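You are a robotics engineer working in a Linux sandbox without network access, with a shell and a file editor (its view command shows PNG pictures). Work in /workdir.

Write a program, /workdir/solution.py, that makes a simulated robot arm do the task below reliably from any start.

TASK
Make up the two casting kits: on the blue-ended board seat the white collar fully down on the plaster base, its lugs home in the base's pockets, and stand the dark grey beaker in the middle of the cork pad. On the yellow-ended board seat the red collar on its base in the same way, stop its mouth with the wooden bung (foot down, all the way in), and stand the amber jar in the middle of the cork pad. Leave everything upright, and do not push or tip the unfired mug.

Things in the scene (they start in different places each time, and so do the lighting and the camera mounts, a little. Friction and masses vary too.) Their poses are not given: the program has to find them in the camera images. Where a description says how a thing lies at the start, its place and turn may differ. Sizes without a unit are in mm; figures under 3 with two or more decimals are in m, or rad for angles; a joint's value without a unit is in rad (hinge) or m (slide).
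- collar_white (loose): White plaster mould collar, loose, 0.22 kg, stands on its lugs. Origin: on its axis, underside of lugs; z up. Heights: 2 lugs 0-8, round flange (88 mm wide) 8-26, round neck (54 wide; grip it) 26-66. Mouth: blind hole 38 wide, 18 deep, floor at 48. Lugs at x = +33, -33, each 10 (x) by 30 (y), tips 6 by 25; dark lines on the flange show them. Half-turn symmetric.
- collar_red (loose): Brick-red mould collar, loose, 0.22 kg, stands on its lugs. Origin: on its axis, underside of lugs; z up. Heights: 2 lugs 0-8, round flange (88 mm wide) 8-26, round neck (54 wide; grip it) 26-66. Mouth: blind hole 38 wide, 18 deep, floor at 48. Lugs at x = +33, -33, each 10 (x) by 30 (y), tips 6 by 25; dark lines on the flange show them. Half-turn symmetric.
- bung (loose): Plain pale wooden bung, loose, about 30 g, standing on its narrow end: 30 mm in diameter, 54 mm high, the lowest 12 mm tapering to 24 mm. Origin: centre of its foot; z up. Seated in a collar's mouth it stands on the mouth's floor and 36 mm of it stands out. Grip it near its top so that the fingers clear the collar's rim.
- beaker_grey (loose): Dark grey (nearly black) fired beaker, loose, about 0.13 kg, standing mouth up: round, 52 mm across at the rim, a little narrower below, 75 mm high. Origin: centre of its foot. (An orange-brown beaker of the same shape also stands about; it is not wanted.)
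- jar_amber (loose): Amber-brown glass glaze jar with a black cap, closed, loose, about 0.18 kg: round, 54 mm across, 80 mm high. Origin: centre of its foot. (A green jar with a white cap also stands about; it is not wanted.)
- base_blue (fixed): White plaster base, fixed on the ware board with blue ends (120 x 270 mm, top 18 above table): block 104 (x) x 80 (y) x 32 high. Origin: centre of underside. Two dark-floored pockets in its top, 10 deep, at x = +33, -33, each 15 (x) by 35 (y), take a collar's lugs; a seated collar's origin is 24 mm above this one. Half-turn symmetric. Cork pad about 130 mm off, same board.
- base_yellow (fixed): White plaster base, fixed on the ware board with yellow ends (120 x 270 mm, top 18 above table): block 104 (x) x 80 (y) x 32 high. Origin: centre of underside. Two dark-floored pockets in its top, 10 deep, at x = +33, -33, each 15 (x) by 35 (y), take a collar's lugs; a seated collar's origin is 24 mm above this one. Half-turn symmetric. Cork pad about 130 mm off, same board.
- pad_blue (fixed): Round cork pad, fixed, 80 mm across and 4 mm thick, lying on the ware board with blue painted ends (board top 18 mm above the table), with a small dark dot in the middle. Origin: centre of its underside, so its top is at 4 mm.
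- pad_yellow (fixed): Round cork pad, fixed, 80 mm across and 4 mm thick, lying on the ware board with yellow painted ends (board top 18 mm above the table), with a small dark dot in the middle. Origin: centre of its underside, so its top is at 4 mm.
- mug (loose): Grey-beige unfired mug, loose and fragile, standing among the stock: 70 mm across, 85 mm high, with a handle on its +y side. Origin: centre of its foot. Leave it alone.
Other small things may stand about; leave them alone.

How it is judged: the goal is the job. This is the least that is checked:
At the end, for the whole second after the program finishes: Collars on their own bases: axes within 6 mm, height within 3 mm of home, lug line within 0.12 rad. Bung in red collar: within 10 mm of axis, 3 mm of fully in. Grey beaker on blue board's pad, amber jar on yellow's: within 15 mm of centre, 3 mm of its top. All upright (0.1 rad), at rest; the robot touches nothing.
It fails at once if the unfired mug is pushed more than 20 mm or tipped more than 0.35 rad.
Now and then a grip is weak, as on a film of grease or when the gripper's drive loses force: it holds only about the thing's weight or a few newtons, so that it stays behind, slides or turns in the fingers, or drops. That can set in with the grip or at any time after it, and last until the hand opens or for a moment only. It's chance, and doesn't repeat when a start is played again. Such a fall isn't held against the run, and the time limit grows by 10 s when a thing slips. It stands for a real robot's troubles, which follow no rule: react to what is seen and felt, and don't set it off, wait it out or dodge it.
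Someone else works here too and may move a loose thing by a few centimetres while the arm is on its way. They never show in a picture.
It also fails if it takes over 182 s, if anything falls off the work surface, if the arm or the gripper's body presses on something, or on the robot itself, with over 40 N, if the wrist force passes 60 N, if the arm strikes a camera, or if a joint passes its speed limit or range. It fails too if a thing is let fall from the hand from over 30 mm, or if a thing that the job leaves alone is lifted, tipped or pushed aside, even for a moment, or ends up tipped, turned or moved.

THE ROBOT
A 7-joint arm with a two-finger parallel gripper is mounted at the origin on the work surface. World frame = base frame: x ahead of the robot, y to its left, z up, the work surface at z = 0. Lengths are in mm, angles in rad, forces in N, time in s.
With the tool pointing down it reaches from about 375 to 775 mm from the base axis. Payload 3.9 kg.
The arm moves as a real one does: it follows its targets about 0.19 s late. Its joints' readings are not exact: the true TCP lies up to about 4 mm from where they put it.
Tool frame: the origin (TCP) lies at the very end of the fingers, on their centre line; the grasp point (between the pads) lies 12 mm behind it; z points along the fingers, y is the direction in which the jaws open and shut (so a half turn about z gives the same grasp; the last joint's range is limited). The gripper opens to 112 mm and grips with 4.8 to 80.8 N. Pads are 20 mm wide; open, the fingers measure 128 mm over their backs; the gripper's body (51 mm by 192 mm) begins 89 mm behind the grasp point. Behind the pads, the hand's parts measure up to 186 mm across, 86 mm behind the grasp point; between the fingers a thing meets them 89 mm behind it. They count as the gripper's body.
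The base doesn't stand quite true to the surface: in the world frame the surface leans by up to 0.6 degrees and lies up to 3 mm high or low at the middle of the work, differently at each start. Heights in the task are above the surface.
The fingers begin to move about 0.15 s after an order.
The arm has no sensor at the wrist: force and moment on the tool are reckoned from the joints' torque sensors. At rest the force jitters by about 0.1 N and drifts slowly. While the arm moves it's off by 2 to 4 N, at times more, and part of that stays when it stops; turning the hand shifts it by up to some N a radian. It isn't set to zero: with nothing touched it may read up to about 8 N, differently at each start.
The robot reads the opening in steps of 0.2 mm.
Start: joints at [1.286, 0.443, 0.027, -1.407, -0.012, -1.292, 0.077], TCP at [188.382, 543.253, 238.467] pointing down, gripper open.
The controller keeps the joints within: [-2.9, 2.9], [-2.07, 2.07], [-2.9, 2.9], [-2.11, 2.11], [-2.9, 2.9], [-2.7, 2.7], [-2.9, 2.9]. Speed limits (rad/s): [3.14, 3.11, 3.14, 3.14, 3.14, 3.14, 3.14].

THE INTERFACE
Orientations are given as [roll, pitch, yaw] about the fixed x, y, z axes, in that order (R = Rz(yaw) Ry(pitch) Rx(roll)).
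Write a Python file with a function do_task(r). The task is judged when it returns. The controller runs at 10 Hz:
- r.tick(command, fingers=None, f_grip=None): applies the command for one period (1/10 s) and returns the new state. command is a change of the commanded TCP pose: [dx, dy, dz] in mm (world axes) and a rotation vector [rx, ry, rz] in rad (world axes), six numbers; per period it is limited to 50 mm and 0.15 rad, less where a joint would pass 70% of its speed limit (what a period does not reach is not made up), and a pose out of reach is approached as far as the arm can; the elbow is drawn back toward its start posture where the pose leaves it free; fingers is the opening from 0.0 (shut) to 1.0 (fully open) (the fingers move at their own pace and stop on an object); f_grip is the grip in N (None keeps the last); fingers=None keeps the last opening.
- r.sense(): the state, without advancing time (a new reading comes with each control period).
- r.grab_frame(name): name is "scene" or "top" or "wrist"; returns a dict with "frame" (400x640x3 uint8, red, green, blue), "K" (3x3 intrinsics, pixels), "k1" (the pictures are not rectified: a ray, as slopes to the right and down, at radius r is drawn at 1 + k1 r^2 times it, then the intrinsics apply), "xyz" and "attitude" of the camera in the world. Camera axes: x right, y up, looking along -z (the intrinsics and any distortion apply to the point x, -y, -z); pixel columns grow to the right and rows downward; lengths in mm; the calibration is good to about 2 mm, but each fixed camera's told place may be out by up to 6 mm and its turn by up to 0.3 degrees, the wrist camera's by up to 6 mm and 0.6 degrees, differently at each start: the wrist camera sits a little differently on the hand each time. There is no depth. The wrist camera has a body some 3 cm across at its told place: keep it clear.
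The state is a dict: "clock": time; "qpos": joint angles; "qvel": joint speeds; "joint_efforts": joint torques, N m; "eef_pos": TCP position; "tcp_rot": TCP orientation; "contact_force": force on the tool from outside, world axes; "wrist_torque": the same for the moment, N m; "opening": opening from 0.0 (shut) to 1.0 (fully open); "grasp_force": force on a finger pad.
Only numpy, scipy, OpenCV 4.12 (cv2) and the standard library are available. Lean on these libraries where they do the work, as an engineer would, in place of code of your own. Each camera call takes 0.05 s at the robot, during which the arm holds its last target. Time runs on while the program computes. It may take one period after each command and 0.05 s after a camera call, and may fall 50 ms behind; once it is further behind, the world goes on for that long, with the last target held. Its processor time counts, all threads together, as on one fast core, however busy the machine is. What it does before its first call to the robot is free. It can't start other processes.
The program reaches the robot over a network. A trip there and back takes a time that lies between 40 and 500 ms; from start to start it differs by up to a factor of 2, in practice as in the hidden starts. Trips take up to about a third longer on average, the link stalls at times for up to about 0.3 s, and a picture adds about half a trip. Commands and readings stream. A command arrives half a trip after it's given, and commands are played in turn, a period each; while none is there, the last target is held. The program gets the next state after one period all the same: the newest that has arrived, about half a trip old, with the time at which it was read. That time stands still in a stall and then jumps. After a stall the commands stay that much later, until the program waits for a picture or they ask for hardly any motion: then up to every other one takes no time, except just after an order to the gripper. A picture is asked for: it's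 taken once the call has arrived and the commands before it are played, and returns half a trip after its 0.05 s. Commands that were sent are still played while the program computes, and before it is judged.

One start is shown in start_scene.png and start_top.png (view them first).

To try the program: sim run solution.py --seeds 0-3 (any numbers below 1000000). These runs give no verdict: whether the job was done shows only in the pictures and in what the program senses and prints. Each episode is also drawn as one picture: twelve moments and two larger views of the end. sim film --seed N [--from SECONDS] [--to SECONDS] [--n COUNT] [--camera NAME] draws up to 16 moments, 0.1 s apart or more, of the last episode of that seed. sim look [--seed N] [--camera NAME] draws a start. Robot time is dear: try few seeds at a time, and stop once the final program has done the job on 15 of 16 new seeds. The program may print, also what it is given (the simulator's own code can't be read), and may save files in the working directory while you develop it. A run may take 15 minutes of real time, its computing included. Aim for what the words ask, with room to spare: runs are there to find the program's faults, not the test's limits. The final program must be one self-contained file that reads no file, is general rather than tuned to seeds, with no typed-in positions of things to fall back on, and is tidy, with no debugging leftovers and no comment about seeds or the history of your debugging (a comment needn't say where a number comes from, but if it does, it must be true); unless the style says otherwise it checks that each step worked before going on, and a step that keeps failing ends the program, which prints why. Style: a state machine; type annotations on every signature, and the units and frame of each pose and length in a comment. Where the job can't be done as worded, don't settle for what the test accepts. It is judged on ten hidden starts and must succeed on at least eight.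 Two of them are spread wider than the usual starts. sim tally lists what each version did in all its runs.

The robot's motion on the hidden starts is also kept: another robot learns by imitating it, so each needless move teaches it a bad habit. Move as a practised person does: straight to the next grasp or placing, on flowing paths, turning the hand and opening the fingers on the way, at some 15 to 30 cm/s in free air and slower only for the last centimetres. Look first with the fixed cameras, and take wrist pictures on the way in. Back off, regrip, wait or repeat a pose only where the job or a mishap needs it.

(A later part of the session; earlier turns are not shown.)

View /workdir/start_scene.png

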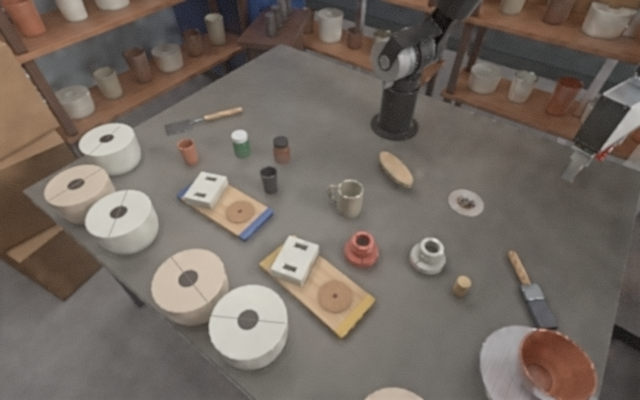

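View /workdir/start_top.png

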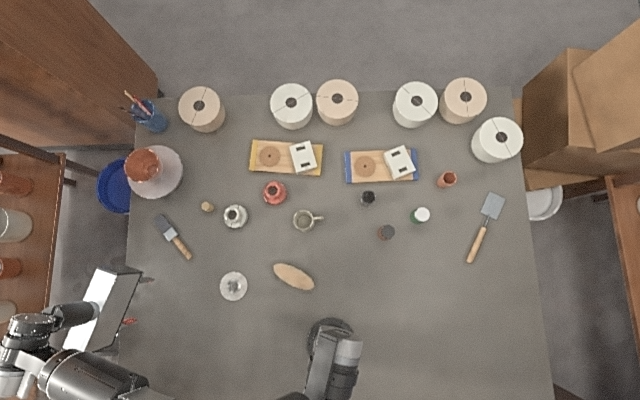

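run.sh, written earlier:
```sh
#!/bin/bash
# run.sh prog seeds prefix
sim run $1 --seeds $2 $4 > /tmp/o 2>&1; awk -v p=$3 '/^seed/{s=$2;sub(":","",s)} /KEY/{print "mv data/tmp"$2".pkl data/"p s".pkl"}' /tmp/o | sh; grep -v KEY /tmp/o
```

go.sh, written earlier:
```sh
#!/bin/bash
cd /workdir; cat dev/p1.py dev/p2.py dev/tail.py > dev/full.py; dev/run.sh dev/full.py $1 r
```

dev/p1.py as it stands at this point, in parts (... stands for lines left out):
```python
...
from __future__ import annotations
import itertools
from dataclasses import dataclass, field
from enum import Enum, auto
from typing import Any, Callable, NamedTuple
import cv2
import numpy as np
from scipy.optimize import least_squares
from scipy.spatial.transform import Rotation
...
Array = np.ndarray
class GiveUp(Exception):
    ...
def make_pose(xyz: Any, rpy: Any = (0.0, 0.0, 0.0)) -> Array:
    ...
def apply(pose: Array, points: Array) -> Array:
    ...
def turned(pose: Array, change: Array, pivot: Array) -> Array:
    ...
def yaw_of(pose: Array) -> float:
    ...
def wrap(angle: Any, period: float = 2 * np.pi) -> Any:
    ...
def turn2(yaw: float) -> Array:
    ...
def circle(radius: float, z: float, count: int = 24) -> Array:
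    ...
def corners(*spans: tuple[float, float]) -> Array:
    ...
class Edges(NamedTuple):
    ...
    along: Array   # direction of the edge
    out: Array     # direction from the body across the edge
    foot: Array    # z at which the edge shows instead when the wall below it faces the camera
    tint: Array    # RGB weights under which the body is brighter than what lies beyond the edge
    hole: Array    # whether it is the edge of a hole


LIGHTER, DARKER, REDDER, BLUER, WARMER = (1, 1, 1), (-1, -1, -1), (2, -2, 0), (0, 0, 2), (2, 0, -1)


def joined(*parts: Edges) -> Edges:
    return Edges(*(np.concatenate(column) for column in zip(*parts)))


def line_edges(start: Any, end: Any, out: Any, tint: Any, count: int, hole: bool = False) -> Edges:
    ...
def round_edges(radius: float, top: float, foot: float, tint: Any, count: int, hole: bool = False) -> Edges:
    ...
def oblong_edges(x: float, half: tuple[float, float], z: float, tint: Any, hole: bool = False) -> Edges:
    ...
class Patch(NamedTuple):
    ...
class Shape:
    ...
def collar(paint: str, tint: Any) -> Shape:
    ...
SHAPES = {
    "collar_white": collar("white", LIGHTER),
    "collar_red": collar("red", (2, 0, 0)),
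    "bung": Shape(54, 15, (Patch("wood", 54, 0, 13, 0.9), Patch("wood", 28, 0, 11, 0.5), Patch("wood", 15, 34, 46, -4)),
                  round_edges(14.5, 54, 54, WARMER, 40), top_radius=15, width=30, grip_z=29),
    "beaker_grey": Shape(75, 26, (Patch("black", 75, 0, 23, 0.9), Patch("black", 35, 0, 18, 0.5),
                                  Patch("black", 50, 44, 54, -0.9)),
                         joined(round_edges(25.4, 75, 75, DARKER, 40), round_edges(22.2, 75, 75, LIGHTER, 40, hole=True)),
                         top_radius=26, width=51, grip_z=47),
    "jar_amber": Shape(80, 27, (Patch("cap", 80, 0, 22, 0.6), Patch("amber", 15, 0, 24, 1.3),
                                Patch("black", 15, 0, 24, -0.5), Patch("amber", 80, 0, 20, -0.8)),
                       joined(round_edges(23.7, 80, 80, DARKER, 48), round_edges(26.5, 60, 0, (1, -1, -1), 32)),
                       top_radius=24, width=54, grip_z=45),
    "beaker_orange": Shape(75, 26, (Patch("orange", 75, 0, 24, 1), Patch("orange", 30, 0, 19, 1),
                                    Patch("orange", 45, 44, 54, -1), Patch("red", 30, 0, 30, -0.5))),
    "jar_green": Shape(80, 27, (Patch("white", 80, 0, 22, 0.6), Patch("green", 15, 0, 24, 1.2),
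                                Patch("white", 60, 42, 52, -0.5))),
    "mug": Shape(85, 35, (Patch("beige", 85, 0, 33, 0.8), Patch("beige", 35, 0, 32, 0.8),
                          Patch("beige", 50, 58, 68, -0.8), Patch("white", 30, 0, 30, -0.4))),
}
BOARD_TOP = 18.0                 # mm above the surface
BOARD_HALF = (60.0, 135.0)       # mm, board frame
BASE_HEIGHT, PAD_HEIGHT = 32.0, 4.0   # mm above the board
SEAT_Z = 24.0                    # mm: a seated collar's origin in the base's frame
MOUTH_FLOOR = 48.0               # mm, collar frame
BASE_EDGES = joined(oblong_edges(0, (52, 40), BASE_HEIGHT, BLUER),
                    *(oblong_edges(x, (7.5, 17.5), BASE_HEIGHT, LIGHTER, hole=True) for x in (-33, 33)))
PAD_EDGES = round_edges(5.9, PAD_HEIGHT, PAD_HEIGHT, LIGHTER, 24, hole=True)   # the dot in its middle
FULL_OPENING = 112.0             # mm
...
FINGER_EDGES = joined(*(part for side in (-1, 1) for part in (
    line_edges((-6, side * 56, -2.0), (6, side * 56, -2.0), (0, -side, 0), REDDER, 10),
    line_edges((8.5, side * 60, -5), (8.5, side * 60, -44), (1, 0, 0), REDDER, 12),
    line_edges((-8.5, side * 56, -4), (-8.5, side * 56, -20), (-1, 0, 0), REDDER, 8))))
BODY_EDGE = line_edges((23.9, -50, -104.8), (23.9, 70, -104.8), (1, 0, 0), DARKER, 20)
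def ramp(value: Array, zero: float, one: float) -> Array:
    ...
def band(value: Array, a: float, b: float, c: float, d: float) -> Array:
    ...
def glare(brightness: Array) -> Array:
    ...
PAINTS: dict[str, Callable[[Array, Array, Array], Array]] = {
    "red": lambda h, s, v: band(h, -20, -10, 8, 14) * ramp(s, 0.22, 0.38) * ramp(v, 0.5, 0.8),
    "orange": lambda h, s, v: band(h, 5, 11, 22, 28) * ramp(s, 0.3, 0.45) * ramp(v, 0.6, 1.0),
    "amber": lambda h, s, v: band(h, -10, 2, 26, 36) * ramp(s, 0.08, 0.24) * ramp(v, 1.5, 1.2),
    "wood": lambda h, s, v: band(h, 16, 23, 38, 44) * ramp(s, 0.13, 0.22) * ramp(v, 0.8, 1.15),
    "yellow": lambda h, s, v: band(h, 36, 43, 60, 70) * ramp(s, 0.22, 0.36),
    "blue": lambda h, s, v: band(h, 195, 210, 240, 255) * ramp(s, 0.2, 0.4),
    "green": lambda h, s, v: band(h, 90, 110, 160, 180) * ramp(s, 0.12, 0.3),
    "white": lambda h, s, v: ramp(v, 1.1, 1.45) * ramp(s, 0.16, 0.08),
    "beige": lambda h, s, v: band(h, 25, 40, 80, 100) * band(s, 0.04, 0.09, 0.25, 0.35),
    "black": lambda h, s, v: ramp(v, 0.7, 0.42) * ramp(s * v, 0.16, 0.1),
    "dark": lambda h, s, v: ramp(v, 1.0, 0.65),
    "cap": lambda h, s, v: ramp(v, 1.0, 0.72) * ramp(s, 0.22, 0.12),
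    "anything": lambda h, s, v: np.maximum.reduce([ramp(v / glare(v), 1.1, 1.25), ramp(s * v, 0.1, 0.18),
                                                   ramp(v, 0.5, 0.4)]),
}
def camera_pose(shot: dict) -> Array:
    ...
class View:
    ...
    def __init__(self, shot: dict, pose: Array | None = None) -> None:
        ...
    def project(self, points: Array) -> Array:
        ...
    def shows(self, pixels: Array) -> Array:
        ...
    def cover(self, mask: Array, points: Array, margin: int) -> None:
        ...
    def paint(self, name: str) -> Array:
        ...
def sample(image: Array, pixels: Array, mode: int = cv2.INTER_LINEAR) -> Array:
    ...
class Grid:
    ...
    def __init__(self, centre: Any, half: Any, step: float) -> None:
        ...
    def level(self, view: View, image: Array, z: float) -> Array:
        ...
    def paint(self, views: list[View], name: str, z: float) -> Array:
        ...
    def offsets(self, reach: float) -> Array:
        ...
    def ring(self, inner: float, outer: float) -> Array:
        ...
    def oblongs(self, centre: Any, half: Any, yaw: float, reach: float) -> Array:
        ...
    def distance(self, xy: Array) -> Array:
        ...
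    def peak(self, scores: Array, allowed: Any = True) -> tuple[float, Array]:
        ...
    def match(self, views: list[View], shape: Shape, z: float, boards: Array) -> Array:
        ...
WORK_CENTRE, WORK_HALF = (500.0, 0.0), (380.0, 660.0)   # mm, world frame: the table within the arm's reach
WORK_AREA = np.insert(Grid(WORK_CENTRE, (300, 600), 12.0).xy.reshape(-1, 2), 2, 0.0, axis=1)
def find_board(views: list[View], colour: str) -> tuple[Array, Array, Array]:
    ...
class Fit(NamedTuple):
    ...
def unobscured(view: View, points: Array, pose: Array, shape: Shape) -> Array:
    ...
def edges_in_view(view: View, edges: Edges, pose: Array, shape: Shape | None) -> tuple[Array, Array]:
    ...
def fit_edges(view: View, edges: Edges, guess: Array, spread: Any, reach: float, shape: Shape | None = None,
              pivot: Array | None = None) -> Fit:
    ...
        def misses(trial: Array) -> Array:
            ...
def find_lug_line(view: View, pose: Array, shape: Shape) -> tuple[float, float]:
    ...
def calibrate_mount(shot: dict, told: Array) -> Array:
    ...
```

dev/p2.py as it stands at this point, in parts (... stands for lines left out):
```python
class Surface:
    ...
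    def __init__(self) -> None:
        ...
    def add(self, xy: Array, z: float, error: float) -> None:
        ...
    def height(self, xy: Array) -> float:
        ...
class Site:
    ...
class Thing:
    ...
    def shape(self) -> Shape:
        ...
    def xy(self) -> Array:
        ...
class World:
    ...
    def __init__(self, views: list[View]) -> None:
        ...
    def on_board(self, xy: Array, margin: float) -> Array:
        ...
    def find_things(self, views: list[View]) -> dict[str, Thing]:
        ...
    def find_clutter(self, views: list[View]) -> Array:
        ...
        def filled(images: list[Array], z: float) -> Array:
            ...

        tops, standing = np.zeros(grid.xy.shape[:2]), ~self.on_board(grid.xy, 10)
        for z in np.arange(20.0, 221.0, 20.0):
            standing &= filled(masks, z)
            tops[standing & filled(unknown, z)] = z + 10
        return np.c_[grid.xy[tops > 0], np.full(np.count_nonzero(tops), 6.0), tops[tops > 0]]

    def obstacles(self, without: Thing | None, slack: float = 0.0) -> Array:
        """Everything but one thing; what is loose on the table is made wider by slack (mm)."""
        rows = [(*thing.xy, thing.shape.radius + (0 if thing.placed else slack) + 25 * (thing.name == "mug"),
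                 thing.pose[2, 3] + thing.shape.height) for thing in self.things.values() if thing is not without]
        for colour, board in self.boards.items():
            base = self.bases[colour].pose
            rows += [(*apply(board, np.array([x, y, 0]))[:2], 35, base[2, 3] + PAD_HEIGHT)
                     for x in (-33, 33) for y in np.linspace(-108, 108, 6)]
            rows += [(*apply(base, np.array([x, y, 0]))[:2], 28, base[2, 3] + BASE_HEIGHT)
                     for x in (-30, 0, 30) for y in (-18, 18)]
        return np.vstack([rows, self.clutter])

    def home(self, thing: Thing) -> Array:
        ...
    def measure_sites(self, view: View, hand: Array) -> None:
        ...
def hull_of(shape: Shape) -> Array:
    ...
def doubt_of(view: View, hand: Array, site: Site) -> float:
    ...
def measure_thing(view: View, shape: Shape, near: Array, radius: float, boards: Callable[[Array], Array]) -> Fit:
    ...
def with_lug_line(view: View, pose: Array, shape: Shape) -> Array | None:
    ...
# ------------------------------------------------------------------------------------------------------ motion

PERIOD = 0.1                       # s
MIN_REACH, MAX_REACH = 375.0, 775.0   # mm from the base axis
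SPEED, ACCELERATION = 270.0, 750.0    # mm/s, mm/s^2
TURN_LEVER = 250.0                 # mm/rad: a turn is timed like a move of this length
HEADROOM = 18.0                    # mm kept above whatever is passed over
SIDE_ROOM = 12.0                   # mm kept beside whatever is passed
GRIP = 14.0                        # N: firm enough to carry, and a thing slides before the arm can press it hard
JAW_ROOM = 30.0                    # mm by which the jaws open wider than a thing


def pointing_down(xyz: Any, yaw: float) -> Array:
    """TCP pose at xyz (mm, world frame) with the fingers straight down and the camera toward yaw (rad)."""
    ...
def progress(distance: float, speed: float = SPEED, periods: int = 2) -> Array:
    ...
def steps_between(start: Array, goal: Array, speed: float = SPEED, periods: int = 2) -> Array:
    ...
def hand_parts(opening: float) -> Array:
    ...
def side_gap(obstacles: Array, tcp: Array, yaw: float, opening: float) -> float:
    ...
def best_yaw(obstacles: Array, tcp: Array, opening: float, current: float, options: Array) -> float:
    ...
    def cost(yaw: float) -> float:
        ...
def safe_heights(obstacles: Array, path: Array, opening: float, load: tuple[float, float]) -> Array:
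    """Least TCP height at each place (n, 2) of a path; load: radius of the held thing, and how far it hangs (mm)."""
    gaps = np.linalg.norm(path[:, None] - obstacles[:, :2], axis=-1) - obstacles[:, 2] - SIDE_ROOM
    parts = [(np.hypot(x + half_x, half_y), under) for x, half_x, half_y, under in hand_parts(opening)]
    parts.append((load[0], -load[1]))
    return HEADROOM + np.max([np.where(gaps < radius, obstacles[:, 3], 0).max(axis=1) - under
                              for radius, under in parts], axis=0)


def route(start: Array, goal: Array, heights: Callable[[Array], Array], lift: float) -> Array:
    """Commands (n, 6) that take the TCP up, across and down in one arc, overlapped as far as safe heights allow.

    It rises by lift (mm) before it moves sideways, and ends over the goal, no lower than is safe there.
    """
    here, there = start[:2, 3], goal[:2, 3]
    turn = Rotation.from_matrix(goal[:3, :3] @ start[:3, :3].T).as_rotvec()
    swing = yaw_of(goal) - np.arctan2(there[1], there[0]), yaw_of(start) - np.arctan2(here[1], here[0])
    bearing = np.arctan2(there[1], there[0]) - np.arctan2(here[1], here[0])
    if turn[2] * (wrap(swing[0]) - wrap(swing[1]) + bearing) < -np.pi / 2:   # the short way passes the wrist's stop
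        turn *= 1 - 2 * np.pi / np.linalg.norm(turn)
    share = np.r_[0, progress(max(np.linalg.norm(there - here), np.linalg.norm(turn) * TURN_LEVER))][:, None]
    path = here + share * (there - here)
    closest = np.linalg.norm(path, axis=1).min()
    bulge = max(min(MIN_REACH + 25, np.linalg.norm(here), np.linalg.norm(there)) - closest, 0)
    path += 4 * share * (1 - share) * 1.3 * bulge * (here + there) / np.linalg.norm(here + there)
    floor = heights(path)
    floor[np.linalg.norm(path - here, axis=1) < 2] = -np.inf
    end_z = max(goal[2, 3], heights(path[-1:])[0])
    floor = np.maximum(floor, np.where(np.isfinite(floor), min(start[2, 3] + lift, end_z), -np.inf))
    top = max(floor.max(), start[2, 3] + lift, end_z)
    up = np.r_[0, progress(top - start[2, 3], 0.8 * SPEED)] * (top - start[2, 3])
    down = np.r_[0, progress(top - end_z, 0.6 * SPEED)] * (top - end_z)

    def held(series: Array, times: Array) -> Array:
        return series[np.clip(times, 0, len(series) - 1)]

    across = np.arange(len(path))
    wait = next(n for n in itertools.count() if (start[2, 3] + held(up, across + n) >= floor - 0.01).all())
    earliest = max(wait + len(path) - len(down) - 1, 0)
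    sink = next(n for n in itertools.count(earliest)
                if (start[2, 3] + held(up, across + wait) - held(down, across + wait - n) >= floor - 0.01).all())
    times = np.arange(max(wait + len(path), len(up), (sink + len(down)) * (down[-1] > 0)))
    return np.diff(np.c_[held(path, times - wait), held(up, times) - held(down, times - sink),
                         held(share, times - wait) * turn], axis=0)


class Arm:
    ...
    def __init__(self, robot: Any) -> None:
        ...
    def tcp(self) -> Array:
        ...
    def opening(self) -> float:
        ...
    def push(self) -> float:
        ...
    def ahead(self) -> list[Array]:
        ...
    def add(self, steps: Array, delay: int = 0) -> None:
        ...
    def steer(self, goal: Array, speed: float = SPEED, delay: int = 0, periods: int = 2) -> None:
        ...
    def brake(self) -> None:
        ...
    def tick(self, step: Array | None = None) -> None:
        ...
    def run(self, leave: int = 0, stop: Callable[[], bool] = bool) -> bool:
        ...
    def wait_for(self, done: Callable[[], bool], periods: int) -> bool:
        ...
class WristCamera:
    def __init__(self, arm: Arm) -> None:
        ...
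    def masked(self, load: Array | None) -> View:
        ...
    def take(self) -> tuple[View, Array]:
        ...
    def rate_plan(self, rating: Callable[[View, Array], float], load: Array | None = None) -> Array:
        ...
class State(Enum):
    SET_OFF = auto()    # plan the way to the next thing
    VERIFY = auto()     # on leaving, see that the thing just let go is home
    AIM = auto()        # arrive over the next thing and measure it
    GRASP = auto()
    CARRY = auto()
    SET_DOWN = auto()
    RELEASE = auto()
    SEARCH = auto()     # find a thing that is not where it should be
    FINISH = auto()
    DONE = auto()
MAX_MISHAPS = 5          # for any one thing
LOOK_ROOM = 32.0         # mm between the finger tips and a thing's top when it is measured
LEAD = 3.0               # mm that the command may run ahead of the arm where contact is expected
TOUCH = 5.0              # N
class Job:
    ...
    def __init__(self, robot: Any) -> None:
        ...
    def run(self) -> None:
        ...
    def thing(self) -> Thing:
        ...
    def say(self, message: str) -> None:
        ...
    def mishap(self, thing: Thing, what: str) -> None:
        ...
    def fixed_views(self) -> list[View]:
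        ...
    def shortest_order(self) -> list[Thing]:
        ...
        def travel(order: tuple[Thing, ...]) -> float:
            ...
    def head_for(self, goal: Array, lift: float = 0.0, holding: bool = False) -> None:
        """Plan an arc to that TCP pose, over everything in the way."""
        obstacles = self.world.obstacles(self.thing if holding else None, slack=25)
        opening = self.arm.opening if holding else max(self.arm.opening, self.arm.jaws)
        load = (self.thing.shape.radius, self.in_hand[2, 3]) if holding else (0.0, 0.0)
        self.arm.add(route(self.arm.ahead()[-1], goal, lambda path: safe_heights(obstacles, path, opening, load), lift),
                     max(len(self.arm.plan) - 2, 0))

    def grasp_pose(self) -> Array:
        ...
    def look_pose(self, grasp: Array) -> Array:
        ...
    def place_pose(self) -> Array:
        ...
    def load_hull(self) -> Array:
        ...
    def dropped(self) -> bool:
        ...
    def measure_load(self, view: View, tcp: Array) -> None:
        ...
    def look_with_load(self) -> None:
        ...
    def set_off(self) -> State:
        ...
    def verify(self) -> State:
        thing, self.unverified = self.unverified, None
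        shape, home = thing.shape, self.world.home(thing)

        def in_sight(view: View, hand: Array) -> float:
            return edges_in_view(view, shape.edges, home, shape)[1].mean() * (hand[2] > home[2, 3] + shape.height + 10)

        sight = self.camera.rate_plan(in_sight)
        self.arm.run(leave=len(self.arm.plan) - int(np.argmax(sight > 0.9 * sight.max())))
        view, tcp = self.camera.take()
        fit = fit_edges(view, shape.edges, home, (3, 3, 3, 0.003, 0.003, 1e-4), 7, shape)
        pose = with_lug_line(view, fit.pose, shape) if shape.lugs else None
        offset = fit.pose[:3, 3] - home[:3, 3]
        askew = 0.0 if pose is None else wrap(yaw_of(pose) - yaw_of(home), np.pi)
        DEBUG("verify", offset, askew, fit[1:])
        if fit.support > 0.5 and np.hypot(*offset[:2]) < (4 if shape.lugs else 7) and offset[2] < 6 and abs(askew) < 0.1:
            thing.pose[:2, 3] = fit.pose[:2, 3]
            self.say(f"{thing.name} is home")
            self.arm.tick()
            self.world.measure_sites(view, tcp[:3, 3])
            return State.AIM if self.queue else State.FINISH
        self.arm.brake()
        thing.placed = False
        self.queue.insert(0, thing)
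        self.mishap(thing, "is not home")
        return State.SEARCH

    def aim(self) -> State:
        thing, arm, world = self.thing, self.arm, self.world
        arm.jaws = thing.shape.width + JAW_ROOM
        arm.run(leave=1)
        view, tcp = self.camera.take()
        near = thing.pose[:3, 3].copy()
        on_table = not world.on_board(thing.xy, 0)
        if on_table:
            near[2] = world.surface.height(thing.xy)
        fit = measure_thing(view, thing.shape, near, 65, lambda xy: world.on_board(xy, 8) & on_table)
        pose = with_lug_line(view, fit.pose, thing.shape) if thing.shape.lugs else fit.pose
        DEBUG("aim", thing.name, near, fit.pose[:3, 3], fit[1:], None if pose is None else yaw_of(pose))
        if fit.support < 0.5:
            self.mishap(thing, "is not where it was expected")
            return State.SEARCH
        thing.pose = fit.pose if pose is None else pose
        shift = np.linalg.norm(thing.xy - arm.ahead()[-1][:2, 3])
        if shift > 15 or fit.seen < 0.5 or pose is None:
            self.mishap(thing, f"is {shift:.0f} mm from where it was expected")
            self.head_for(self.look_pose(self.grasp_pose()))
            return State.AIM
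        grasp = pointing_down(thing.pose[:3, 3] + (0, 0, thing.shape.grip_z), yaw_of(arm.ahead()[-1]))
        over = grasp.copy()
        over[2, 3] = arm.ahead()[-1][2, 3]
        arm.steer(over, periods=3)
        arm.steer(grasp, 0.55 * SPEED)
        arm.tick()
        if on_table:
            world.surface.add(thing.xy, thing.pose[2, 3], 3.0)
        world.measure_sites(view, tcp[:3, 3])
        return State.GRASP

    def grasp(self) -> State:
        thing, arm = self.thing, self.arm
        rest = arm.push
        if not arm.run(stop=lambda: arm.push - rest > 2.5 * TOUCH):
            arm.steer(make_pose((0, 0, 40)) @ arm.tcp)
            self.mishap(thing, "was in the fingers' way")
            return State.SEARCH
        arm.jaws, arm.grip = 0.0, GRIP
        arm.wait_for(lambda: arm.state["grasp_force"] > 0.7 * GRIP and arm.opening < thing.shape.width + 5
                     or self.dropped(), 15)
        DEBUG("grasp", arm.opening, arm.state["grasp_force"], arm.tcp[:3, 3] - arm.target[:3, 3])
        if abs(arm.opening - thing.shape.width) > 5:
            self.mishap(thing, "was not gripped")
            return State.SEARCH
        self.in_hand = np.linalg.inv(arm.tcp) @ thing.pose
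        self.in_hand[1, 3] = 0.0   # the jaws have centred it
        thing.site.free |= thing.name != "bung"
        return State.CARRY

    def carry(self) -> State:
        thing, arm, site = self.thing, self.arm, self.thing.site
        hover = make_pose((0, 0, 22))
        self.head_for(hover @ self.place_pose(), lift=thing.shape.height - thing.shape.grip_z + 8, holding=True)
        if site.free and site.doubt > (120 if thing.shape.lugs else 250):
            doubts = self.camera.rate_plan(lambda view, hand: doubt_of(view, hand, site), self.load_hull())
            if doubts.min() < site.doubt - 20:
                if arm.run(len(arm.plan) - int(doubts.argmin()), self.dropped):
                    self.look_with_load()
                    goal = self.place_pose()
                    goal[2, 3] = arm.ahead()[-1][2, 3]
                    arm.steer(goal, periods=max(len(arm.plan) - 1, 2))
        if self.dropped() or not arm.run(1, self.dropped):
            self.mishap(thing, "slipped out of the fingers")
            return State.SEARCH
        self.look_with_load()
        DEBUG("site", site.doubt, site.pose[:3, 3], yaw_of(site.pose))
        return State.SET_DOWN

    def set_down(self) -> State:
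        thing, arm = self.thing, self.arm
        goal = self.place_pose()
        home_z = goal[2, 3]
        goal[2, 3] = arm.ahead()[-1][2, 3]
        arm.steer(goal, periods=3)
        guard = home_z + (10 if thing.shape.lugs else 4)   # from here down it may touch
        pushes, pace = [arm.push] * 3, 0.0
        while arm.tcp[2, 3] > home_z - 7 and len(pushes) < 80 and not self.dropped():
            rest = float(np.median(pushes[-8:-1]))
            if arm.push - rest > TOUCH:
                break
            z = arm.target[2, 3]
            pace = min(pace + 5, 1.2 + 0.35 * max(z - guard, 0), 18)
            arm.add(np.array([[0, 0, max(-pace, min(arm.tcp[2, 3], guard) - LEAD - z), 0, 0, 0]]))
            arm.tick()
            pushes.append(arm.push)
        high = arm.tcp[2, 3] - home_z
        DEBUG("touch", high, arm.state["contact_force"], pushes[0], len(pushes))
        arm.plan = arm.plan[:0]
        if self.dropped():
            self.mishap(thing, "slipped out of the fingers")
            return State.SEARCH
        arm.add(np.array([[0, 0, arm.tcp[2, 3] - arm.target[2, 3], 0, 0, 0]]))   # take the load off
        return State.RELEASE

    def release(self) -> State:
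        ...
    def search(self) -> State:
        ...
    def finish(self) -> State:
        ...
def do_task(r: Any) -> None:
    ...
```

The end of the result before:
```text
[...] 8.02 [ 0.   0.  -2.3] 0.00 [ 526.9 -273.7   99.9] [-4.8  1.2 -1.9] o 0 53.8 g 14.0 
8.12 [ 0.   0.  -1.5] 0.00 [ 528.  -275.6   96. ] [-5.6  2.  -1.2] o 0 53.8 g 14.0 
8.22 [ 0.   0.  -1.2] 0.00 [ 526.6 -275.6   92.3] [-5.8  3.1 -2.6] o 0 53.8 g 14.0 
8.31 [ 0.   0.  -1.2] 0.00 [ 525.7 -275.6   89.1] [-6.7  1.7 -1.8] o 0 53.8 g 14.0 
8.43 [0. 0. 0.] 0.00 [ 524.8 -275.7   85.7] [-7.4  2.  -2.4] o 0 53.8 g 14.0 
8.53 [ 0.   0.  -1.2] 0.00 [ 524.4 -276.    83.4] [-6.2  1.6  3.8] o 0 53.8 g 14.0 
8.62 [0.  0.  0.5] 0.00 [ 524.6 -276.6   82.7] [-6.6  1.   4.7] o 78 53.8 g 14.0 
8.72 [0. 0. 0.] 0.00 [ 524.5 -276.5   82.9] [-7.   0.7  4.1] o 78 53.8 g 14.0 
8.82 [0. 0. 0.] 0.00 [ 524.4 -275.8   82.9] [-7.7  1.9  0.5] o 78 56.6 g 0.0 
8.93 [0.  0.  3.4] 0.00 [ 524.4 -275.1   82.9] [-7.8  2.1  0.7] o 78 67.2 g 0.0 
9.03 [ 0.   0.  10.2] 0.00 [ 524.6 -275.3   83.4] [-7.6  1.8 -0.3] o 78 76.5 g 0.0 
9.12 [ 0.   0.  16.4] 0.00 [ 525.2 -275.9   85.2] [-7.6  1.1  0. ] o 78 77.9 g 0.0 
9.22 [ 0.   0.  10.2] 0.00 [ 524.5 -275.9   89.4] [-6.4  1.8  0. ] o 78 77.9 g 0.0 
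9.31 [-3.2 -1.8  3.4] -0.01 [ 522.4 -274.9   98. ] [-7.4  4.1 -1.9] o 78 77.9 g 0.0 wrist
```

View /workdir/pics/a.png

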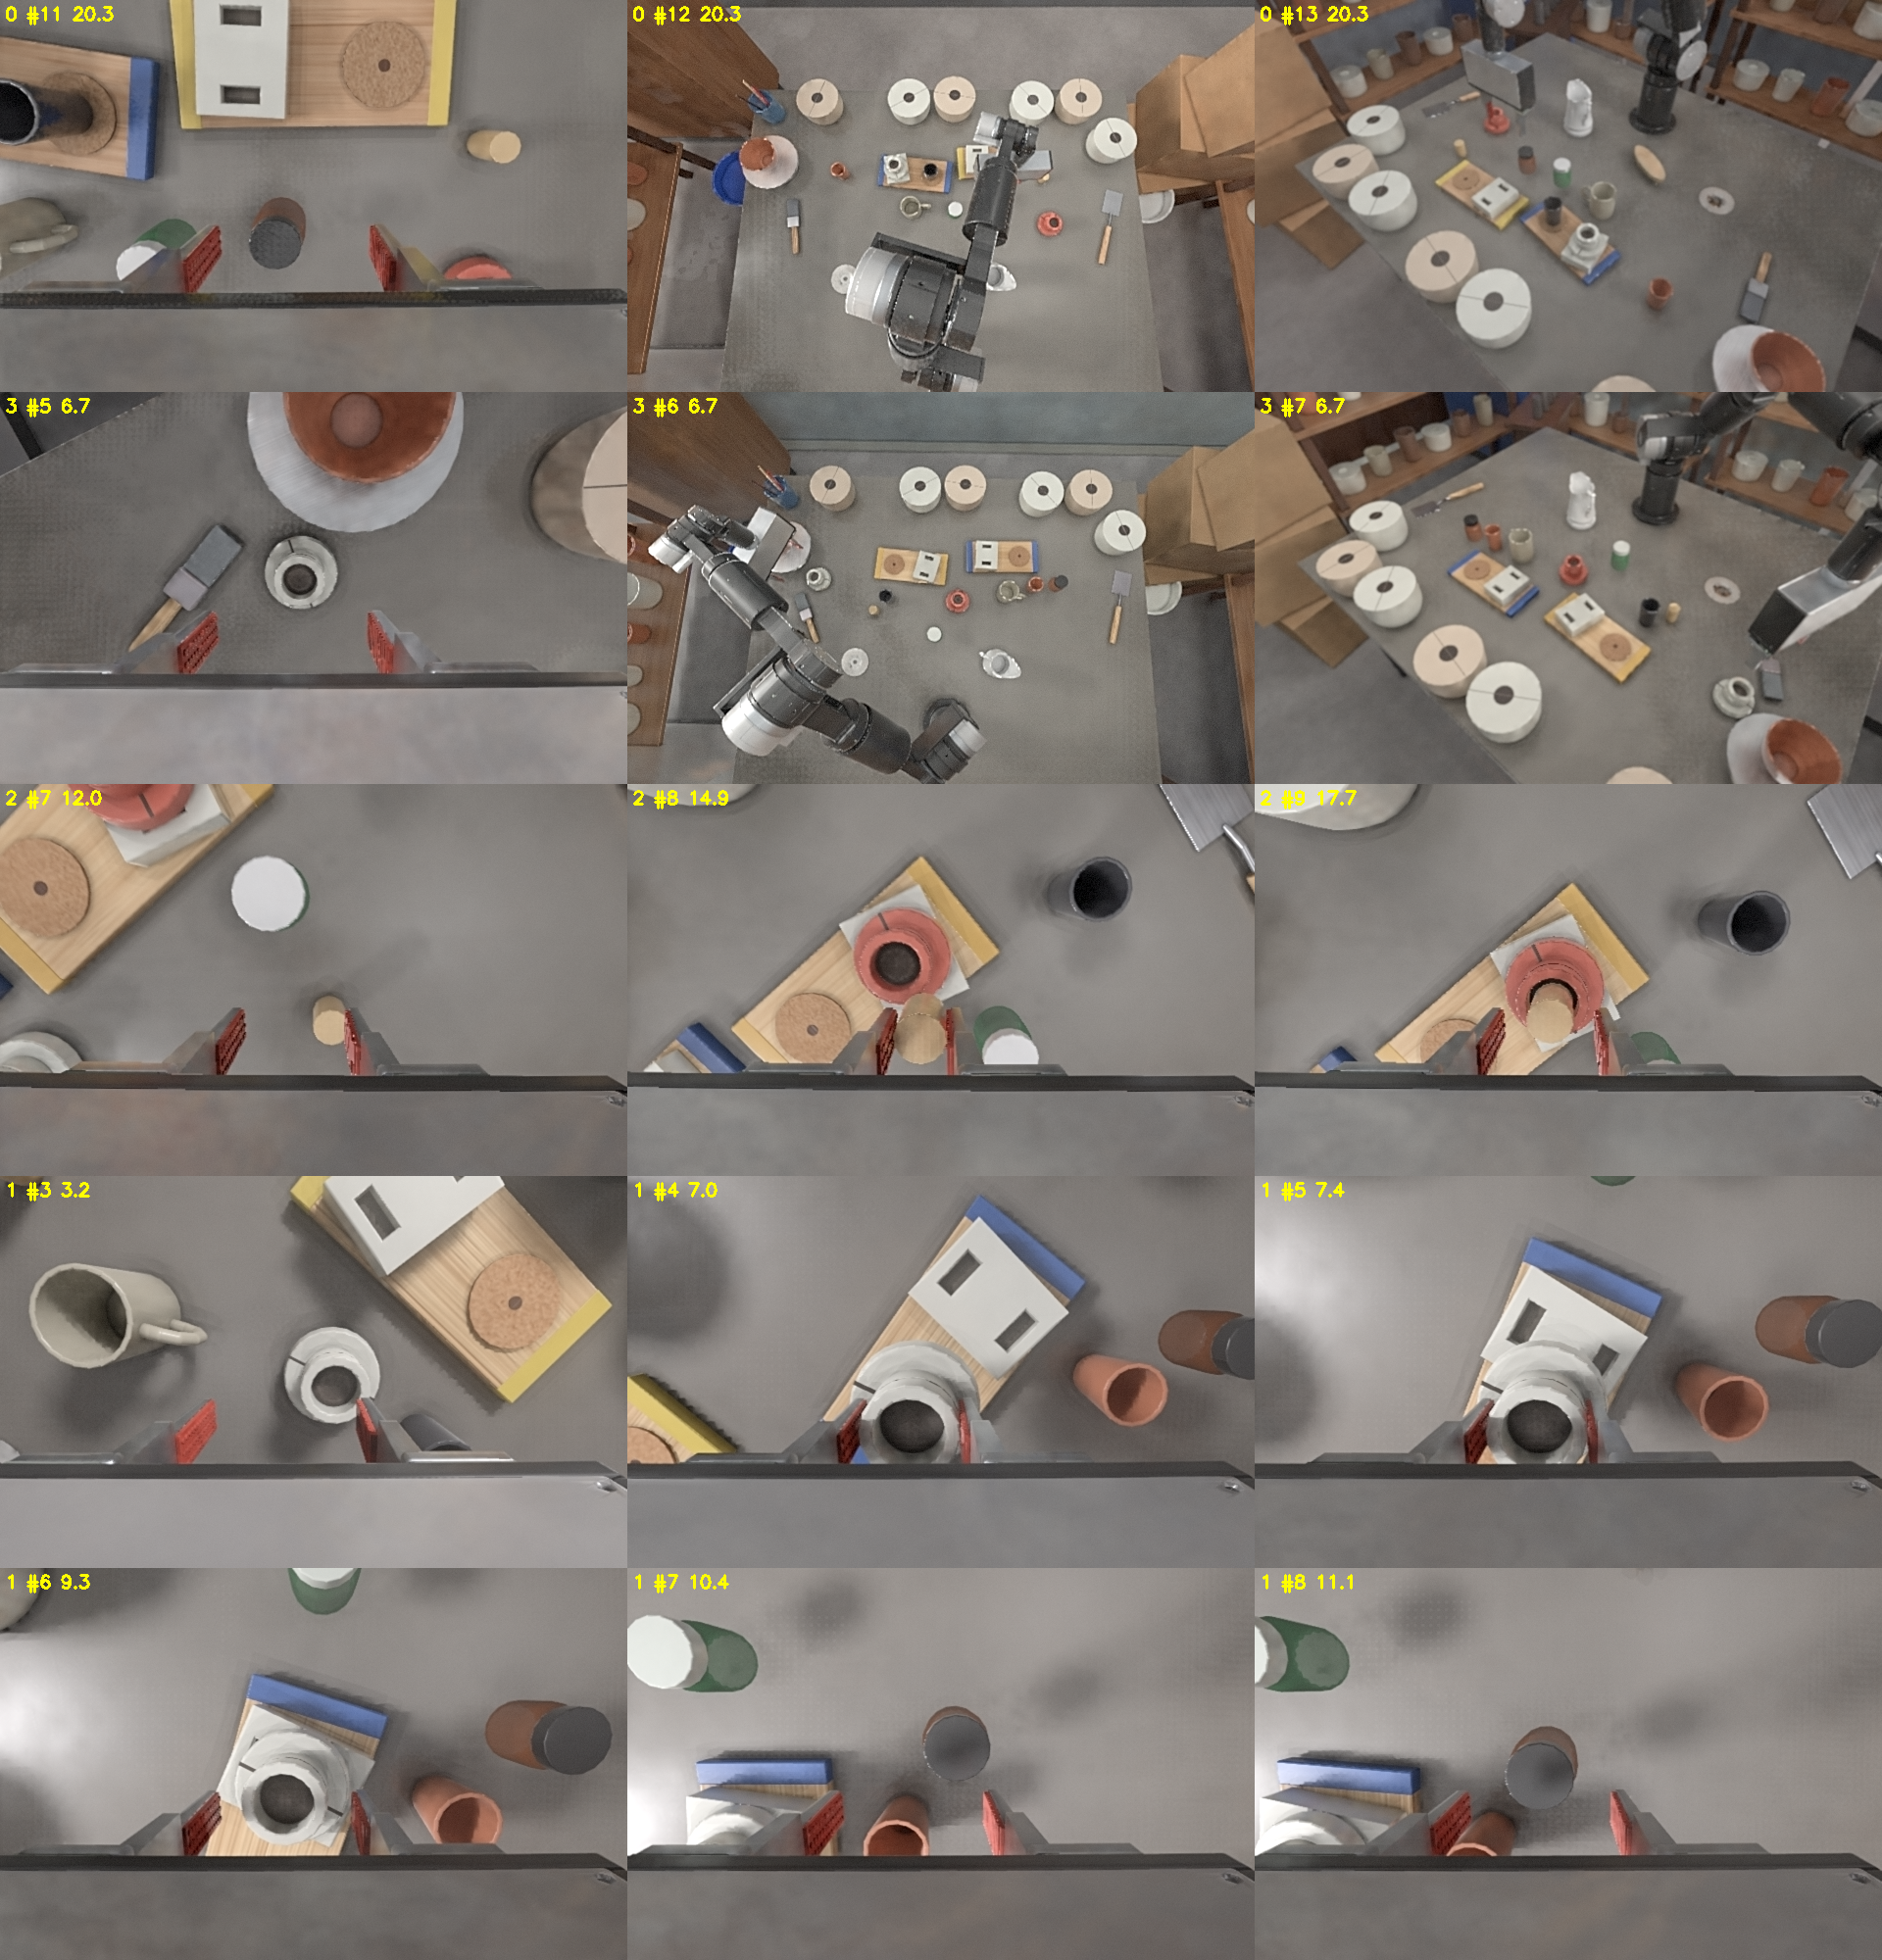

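```bash
cd /workdir; python3 - <<'E'
s=open('dev/p1.py').read()
s=s.replace("(0, 0, 2), (2, 0, -1)","(0, 0, 2), (1.5, 1.5, -1.5)")
open('dev/p1.py','w').write(s)
s=open('dev/p2.py').read()
s=s.replace("""    gaps = np.linalg.norm(path[:, None] - obstacles[:, :2], axis=-1) - obstacles[:, 2] - SIDE_ROOM
""","""    gaps = np.linalg.norm(path[:, None] - obstacles[:, :2], axis=-1) - obstacles[:, 2]
    passed = gaps < np.minimum(gaps[0], gaps[-1]) - 3   # nearer on the way than at either end: give it a wider berth
    gaps -= np.where(passed, WIDE_BERTH, SIDE_ROOM)
""")
s=s.replace("SIDE_ROOM = 12.0                   # mm kept beside whatever is passed","SIDE_ROOM, WIDE_BERTH = 10.0, 40.0   # mm kept beside things at the ends of a move, and on the way")
s=s.replace("heights(path[-1:])[0]","floor[-1]").replace("""    floor[np.linalg.norm(path - here, axis=1) < 2] = -np.inf
    end_z = max(goal[2, 3], floor[-1])
""","""    end_z = max(goal[2, 3], floor[-1])
    floor[np.linalg.norm(path - here, axis=1) < 2] = -np.inf
""")
s=s.replace("without: Thing | None, slack: float = 0.0","without: Thing | None").replace("(0 if thing.placed else slack) + ","").replace(", slack=25","").replace("; what is loose on the table is made wider by slack (mm).",".")
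s=s.replace("if shift > 15 or fit.seen","if shift > 20 or fit.seen")
s=s.replace("""            self.mishap(thing, "slipped out of the fingers")
            return State.SEARCH
        self.look_with_load()""","""            self.mishap(thing, "slipped out of the fingers")
            if np.linalg.norm(arm.tcp[:2, 3] - thing.xy) < 25:
                arm.jaws = FULL_OPENING
                return State.SET_OFF
            return State.SEARCH
        self.look_with_load()""")
s=s.replace("fit.support > 0.5 and np.hypot","fit.support > 0.4 and np.hypot")
s=s.replace("""        self.in_hand[1, 3] = 0.0 ""","""        DEBUG("hang", thing.name, arm.tcp[2, 3], thing.xy.copy(), thing.pose[2, 3])
        self.in_hand[1, 3] = 0.0 """)
s=s.replace("""DEBUG("touch", high,""","""DEBUG("touch", high, arm.tcp[:3, 3],""")
open('dev/p2.py','w').write(s)
E
cat > dev/drop.py <<'E'

_rng = np.random.default_rng()
class _Drop(Job):
    def carry(s):
        thing, arm = s.thing, s.arm
        s.head_for(make_pose((0, 0, 22)) @ s.place_pose(), lift=thing.shape.height - thing.shape.grip_z + 8, holding=True)
        arm.run(int(len(arm.plan) * _rng.uniform(0.1, 0.7)))
        arm.jaws = thing.shape.width + 5; arm.tick(); arm.tick(); p = arm.tcp; arm.tick(); arm.tick(); arm.brake(); arm.jaws = 112.; arm.run()
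        DEBUG('DROP', thing.name, p[:3, 3], len(_LOG['shots']))
        yaw = np.arctan2(p[1, 3], p[0, 3])
        arm.steer(make_pose((0, 0, 200 - arm.target[2, 3])) @ arm.target); arm.steer(pointing_down((*(p[:2, 3] - turn2(yaw) @ (30, 0)), 200), yaw), delay=2); arm.run()
        for _ in range(6): arm.tick()
        s.camera.take(); s.fixed_views(); s.queue.pop(0)
        return State.SET_OFF
    def search(s):
        s.queue.pop(0); s.arm.run(); s.arm.steer(make_pose((0, 0, 60)) @ s.arm.target); s.arm.run(); return State.SET_OFF
Job = _Drop
E
cat dev/p1.py dev/p2.py dev/tail.py dev/drop.py > dev/fulld.py; dev/run.sh dev/fulld.py 8-11 d | grep -v -e aim -e grasp -e hang; dev/go.sh 4-7
```

```text
seed 8: ran (35.68 s, 0.51 s of it while the program computed)
  peaks (forces smoothed over 0.04 s; joint_speed as a share of its limit): {'wrist_N': 12.63, 'joint_speed': 0.41}; upsets: ['collar_white was moved 16 mm at 9.2 s']
  printed:
             DROP beaker_grey [485.09 220.4  155.11] 4
             DROP collar_white [573.67 397.72 102.95] 8
             DROP collar_red [598.49  52.21 108.87] 12
             DROP jar_amber [ 645.62 -143.67  115.62] 16
             DROP bung [ 551.72 -211.17  133.26] 20
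     34.3 s  both kits are made up
seed 9: ran (36.12 s, 0.47 s of it while the program computed)
  peaks (forces smoothed over 0.04 s; joint_speed as a share of its limit): {'wrist_N': 16.45, 'joint_speed': 0.4}; upsets: ['collar_white was moved 22 mm at 16.8 s']
  printed:
             DROP collar_red [504.69 325.38 105.99] 4
             DROP bung [524.25 458.17 139.3 ] 8
             DROP beaker_grey [644.1  -38.81 119.39] 12
     23.2 s  collar_white is 27 mm from where it was expected
             DROP collar_white [ 545.66 -266.49  105.45] 17
             DROP jar_amber [ 610.22 -275.45  132.4 ] 21
     34.8 s  both kits are made up
seed 10: ran (38.5 s, 0.49 s of it while the program computed)
  peaks (forces smoothed over 0.04 s; joint_speed as a share of its limit): {'wrist_N': 26.24, 'joint_speed': 0.28}
  printed:
             DROP beaker_grey [428.82 256.66 148.61] 4
             DROP jar_amber [517.36 173.37 118.63] 8
             DROP collar_white [ 562.19 -266.73  140.65] 12
             DROP collar_red [530.67  51.3  107.92] 16
             DROP bung [503.84 289.33 139.93] 20
     37.1 s  both kits are made up
seed 11: ran (32.77 s, 0.47 s of it while the program computed)
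  peaks (forces smoothed over 0.04 s; joint_speed as a share of its limit): {'wrist_N': 25.02, 'joint_speed': 0.37}
  printed:
             DROP jar_amber [502.27 109.92 152.49] 4
             DROP collar_red [ 596.67 -150.65  105.64] 8
             DROP collar_white [ 567.2  -240.3   138.96] 12
             DROP beaker_grey [493.31 186.76  83.34] 16
     29.8 s  bung is not where it was expected
     31.4 s  both kits are made up
seed 8 drawn, picture: /workdir/pics/film_32_8.png
seed 9 drawn, picture: /workdir/pics/film_32_9.png
seed 10 drawn, picture: /workdir/pics/film_32_10.png
seed 11 drawn, picture: /workdir/pics/film_32_11.png
4 run
seed 4: ran (25.32 s, 0.47 s of it while the program computed)
  peaks (forces smoothed over 0.04 s; joint_speed as a share of its limit): {'wrist_N': 20.25, 'joint_speed': 0.23}
  printed:
             aim collar_red [532. 320.   0.] [534.8  327.08  -0.63] [0.96 0.9 ] -1.49
             grasp 53.988 14.132 [0.54 0.31 0.87]
             hang collar_red 36.246 [534.8  327.08] -0.628
             load [-0.63  0.   36.87] [-0.01 -0.28 33.72] 2.432 2.404 [0.63 0.68]
             load [-0.01 -0.28 33.72] [-0.32 -0.4  34.5 ] 2.404 2.409 [0.64 0.67]
             site 117.474 [ 588.13 -132.19   19.08] 0.043
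             touch 3.027 [ 588.36 -132.97   80.61] [-0.87  4.83  6.4 ] -2.997 18
             verify [-0.28  2.57 -0.09] -0.021 [0.89 0.47]
      9.1 s  collar_red is home
             aim jar_amber [ 440.   -148.      0.81] [ 450.57 -144.34   -1.12] [0.76 0.92] 0.0
             grasp 53.277 15.176 [0.38 0.26 1.16]
             hang jar_amber 45.033 [ 450.57 -144.34] -1.123
             load [-0.21  0.   46.16] [-0.42 -0.74 45.34] -0.691 -0.691 [0.41 0.97]
             load [-0.42 -0.74 45.34] [-0.44 -0.73 45.2 ] -0.691 -0.691 [0.41 0.97]
             site 57.71 [ 577.44 -260.9    18.94] -0.0
             touch -1.286 [ 577.33 -261.27   66.86] [-0.52  7.01  5.43] -1.649 19
             verify [ 0.15  0.47 -1.83] 0.0 [0.78 0.92]
     15.4 s  jar_amber is home
             aim collar_white [ 328.   -272.      0.49] [ 336.56 -273.59    3.03] [0.78 0.96] -0.673
             grasp 54.225 14.091 [ 0.23 -0.13  1.33]
             hang collar_white 40.362 [ 336.56 -273.59] 3.03
             load [-0.35  0.   37.33] [-0.05 -0.22 36.02] -0.018 -0.029 [0.64 0.81]
             load [-0.05 -0.22 36.02] [-0.31 -0.2  36.86] -0.029 -0.03 [0.64 0.72]
             site 139.831 [567.48  44.28  21.4 ] -0.124
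             touch 6.368 [567.53  44.17  88.63] [-4.34  4.63  8.03] -2.339 15
             verify [-0.32  1.13  6.11] -0.005 [0.88 0.86]
     22.6 s  collar_white is not home
    Giving up: search
seed 5: ran (41.35 s, 0.45 s of it while the program computed)
  peaks (forces smoothed over 0.04 s; joint_speed as a share of its limit): {'wrist_N': 21.66, 'joint_speed': 0.41}
  printed:
             aim jar_amber [484. 384.   0.] [483.53 387.99   0.29] [0.75 0.93] -0.0
             grasp 52.804 14.01 [0.4  0.44 0.81]
             hang jar_amber 46.091 [483.53 387.99] 0.286
             load [-0.65  0.   45.8 ] [-0.55 -0.02 45.59] 1.071 1.071 [0.38 0.9 ]
             load [-0.55 -0.02 45.59] [-0.46 -0.16 45.15] 1.071 1.071 [0.36 0.86]
             site 81.486 [613.55 214.17  19.85] -0.0
             touch -2.357 [614.13 214.84  66.65] [-0.6  -2.82  8.56] -1.402 21
             verify [-0.04 -0.19 -3.21] 0.0 [0.72 0.93]
      8.5 s  jar_amber is home
             aim beaker_grey [568.   -28.     1.43] [564.15 -27.16  -0.24] [0.61 0.94] 0.0
             grasp 50.91 14.104 [0.16 0.79 0.62]
             hang beaker_grey 47.378 [564.15 -27.16] -0.241
             load [-0.51  0.   47.62] [ 0.03  0.56 46.21] 0.35 0.35 [0.35 0.82]
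             load [ 0.03  0.56 46.21] [ 0.23  0.52 45.42] 0.35 0.35 [0.35 0.82]
             site 55.859 [ 677.66 -113.41   19.19] -0.0
             touch 0.315 [ 677.85 -112.74   68.89] [ 2.13 -2.73  7.82] -2.523 18
             verify [-0.45  0.38 -2.6 ] 0.0 [0.9  0.89]
     14.8 s  beaker_grey is home
             aim collar_red [ 432.   -300.      0.22] [ 435.75 -301.46    0.1 ] [0.77 0.9 ] -1.28
             grasp 53.751 14.165 [0.65 0.91 0.8 ]
             hang collar_red 36.899 [ 435.75 -301.46] 0.103
             load [-0.55  0.   36.79] [-0.12  0.03 37.2 ] 1.072 1.094 [0.62 0.69]
             site 92.714 [625.45 344.52  20.52] -0.451
             touch 3.35 [625.05 344.45  85.07] [ 1.84 -2.44  4.42] -2.1 19
             verify [-1.67  0.33  3.76] 0.006 [0.9  0.71]
     23.9 s  collar_red is home
             aim collar_white [424.   -12.     0.72] [424.3  -10.14   1.26] [0.7  0.94] 1.487
             grasp 53.751 14.148 [ 0.51 -0.03  1.42]
             hang collar_white 38.681 [424.3  -10.14] 1.262
             load [-0.56  0.   37.42] [-1.09  0.29 39.56] -1.116 -1.114 [0.59 0.71]
             site 130.83 [683.13  13.16  20.01] -0.094
             touch -2.111 [684.18  12.32  81.46] [ 2.6  -4.97  5.3 ] -2.395 26
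             verify [ 0.24  0.75 -2.63] -0.012 [0.86 0.79]
     31.9 s  collar_white is home
             aim bung [ 564.   -184.      0.88] [ 565.82 -185.21    0.63] [1.   0.97] 0.0
             grasp 29.362 14.001 [-0.52  0.4   0.65]
             hang bung 30.284 [ 565.82 -185.21] 0.634
             load [ 0.51  0.   29.65] [ 0.75 -0.07 29.99] -0.015 -0.015 [0.38 0.93]
             site 92.714 [625.45 344.52  20.52] -0.451
             touch 2.652 [623.44 344.98 125.16] [ 2.32 -4.12  4.14] 0.417 14
             verify [-0.4  -0.43  0.56] 0.0 [1.   0.95]
     39.5 s  bung is home
     40.0 s  both kits are made up
seed 6: ran (12.06 s, 0.44 s of it while the program computed)
  peaks (forces smoothed over 0.04 s; joint_speed as a share of its limit): {'wrist_N': 13.7, 'joint_speed': 0.19}
  printed:
             aim collar_red [540. 436.   0.] [540.51 442.45   3.84] [0.95 0.88] -1.162
             grasp 53.514 14.356 [0.38 0.37 0.84]
             hang collar_red 40.684 [540.51 442.45] 3.842
             load [-0.58  0.   36.84] [-0.18  0.56 36.72] 2.141 2.124 [0.7  0.69]
             load [-0.18  0.56 36.72] [ 0.4   0.35 34.87] 2.124 2.127 [0.7  0.63]
             site 115.282 [ 586.   -189.36   19.31] -0.08
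             touch 4.934 [ 586.23 -189.03   83.11] [-1.23 -4.91  6.23] -1.131 13
             verify [0.91 3.97 0.02] -0.039 [0.91 0.56]
      9.3 s  collar_red is not home
    Giving up: search
seed 7: ran (42.73 s, 0.47 s of it while the program computed)
  peaks (forces smoothed over 0.04 s; joint_speed as a share of its limit): {'wrist_N': 25.26, 'joint_speed': 0.21}
  printed:
             aim collar_red [488. 344.   0.] [492.68 345.59   3.12] [0.88 0.82] 0.658
             grasp 53.514 14.002 [0.31 0.55 0.82]
             hang collar_red 39.944 [492.68 345.59] 3.121
             load [-0.68  0.   36.82] [ 1.56  0.9  32.06] 0.357 0.354 [0.71 0.87]
             load [ 1.56  0.9  32.06] [ 1.94  1.25 31.61] 0.354 0.347 [0.71 0.72]
             site 182.42 [681.53 126.7   22.5 ] 0.48
             touch 3.35 [679.96 126.19  81.47] [-0.52 -1.41  8.87] 0.338 22
             verify [-0.49 -0.75  1.89] -0.004 [0.81 0.79]
      8.8 s  collar_red is home
             aim bung [348.   308.     3.15] [349.32 308.29   3.47] [0.75 1.  ] -0.0
             grasp 29.599 13.999 [0.31 0.5  1.06]
             hang bung 33.539 [349.32 308.29] 3.475
             load [-0.64  0.   30.06] [-0.27 -0.21 32.24] 0.827 0.827 [0.68 0.96]
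             site 182.42 [681.53 126.7   22.5 ] 0.48
             touch -2.592 [681.71 126.3  124.14] [-1.33 -2.82 10.22] 0.484 24
             verify [1.12 0.34 0.3 ] 0.0 [1.   0.78]
     17.1 s  bung is home
             aim beaker_grey [588.   364.     4.02] [589.7  366.22   4.37] [0.99 0.81] 0.0
             grasp 49.252 14.002 [0.18 0.79 1.14]
             hang beaker_grey 52.51 [589.7  366.22] 4.37
             load [-0.72  0.   48.14] [ 0.76  0.18 46.66] 0.627 0.627 [0.44 0.91]
             load [ 0.76  0.18 46.66] [ 0.8   0.17 46.63] 0.627 0.627 [0.44 0.97]
             site 94.814 [ 513.88 -121.46   21.42] -0.0
             touch -2.519 [ 513.37 -121.19   69.75] [-0.77 -2.63  3.27] 0.453 21
             verify [ 0.03 -0.25 -2.73] 0.0 [1.   0.91]
     25.2 s  beaker_grey is home
             aim collar_white [ 520.   -272.      3.58] [ 524.17 -271.37    0.5 ] [0.88 0.92] -1.481
             grasp 53.751 13.992 [0.4  0.28 0.68]
             hang collar_white 37.171 [ 524.17 -271.37] 0.496
             load [-0.42  0.   36.67] [ 0.   -0.22 35.48] 1.399 1.427 [0.7  0.79]
             load [ 0.   -0.22 35.48] [-0.6  -0.12 35.71] 1.427 1.418 [0.7  0.67]
             site 126.465 [519.86   5.42  21.78] -0.246
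             touch -0.053 [519.88   6.04  81.44] [-1.39 -1.28  5.5 ] -2.075 24
             verify [-0.07 -0.09 -2.71] -0.009 [0.9  0.72]
     33.0 s  collar_white is home
             aim jar_amber [ 372.   -296.      2.64] [ 375.66 -300.55   -2.48] [0.68 0.96] 0.0
             grasp 52.804 14.035 [0.5  0.66 0.14]
             hang jar_amber 42.657 [ 375.66 -300.55] -2.479
             load [-0.34  0.   45.13] [-0.74  0.24 46.19] -0.273 -0.273 [0.4  0.97]
             site 38.271 [686.02  -7.37  22.07] -0.0
             touch -3.313 [687.12  -7.05  68.94] [-1.54 -3.93  8.02] -0.056 23
             verify [-0.15  0.13 -3.79] 0.0 [0.78 0.95]
     41.0 s  jar_amber is home
     41.4 s  both kits are made up
seed 4 drawn, picture: /workdir/pics/film_36_4.png
seed 5 drawn, picture: /workdir/pics/film_36_5.png
seed 6 drawn, picture: /workdir/pics/film_36_6.png
seed 7 drawn, picture: /workdir/pics/film_36_7.png
4 run
```

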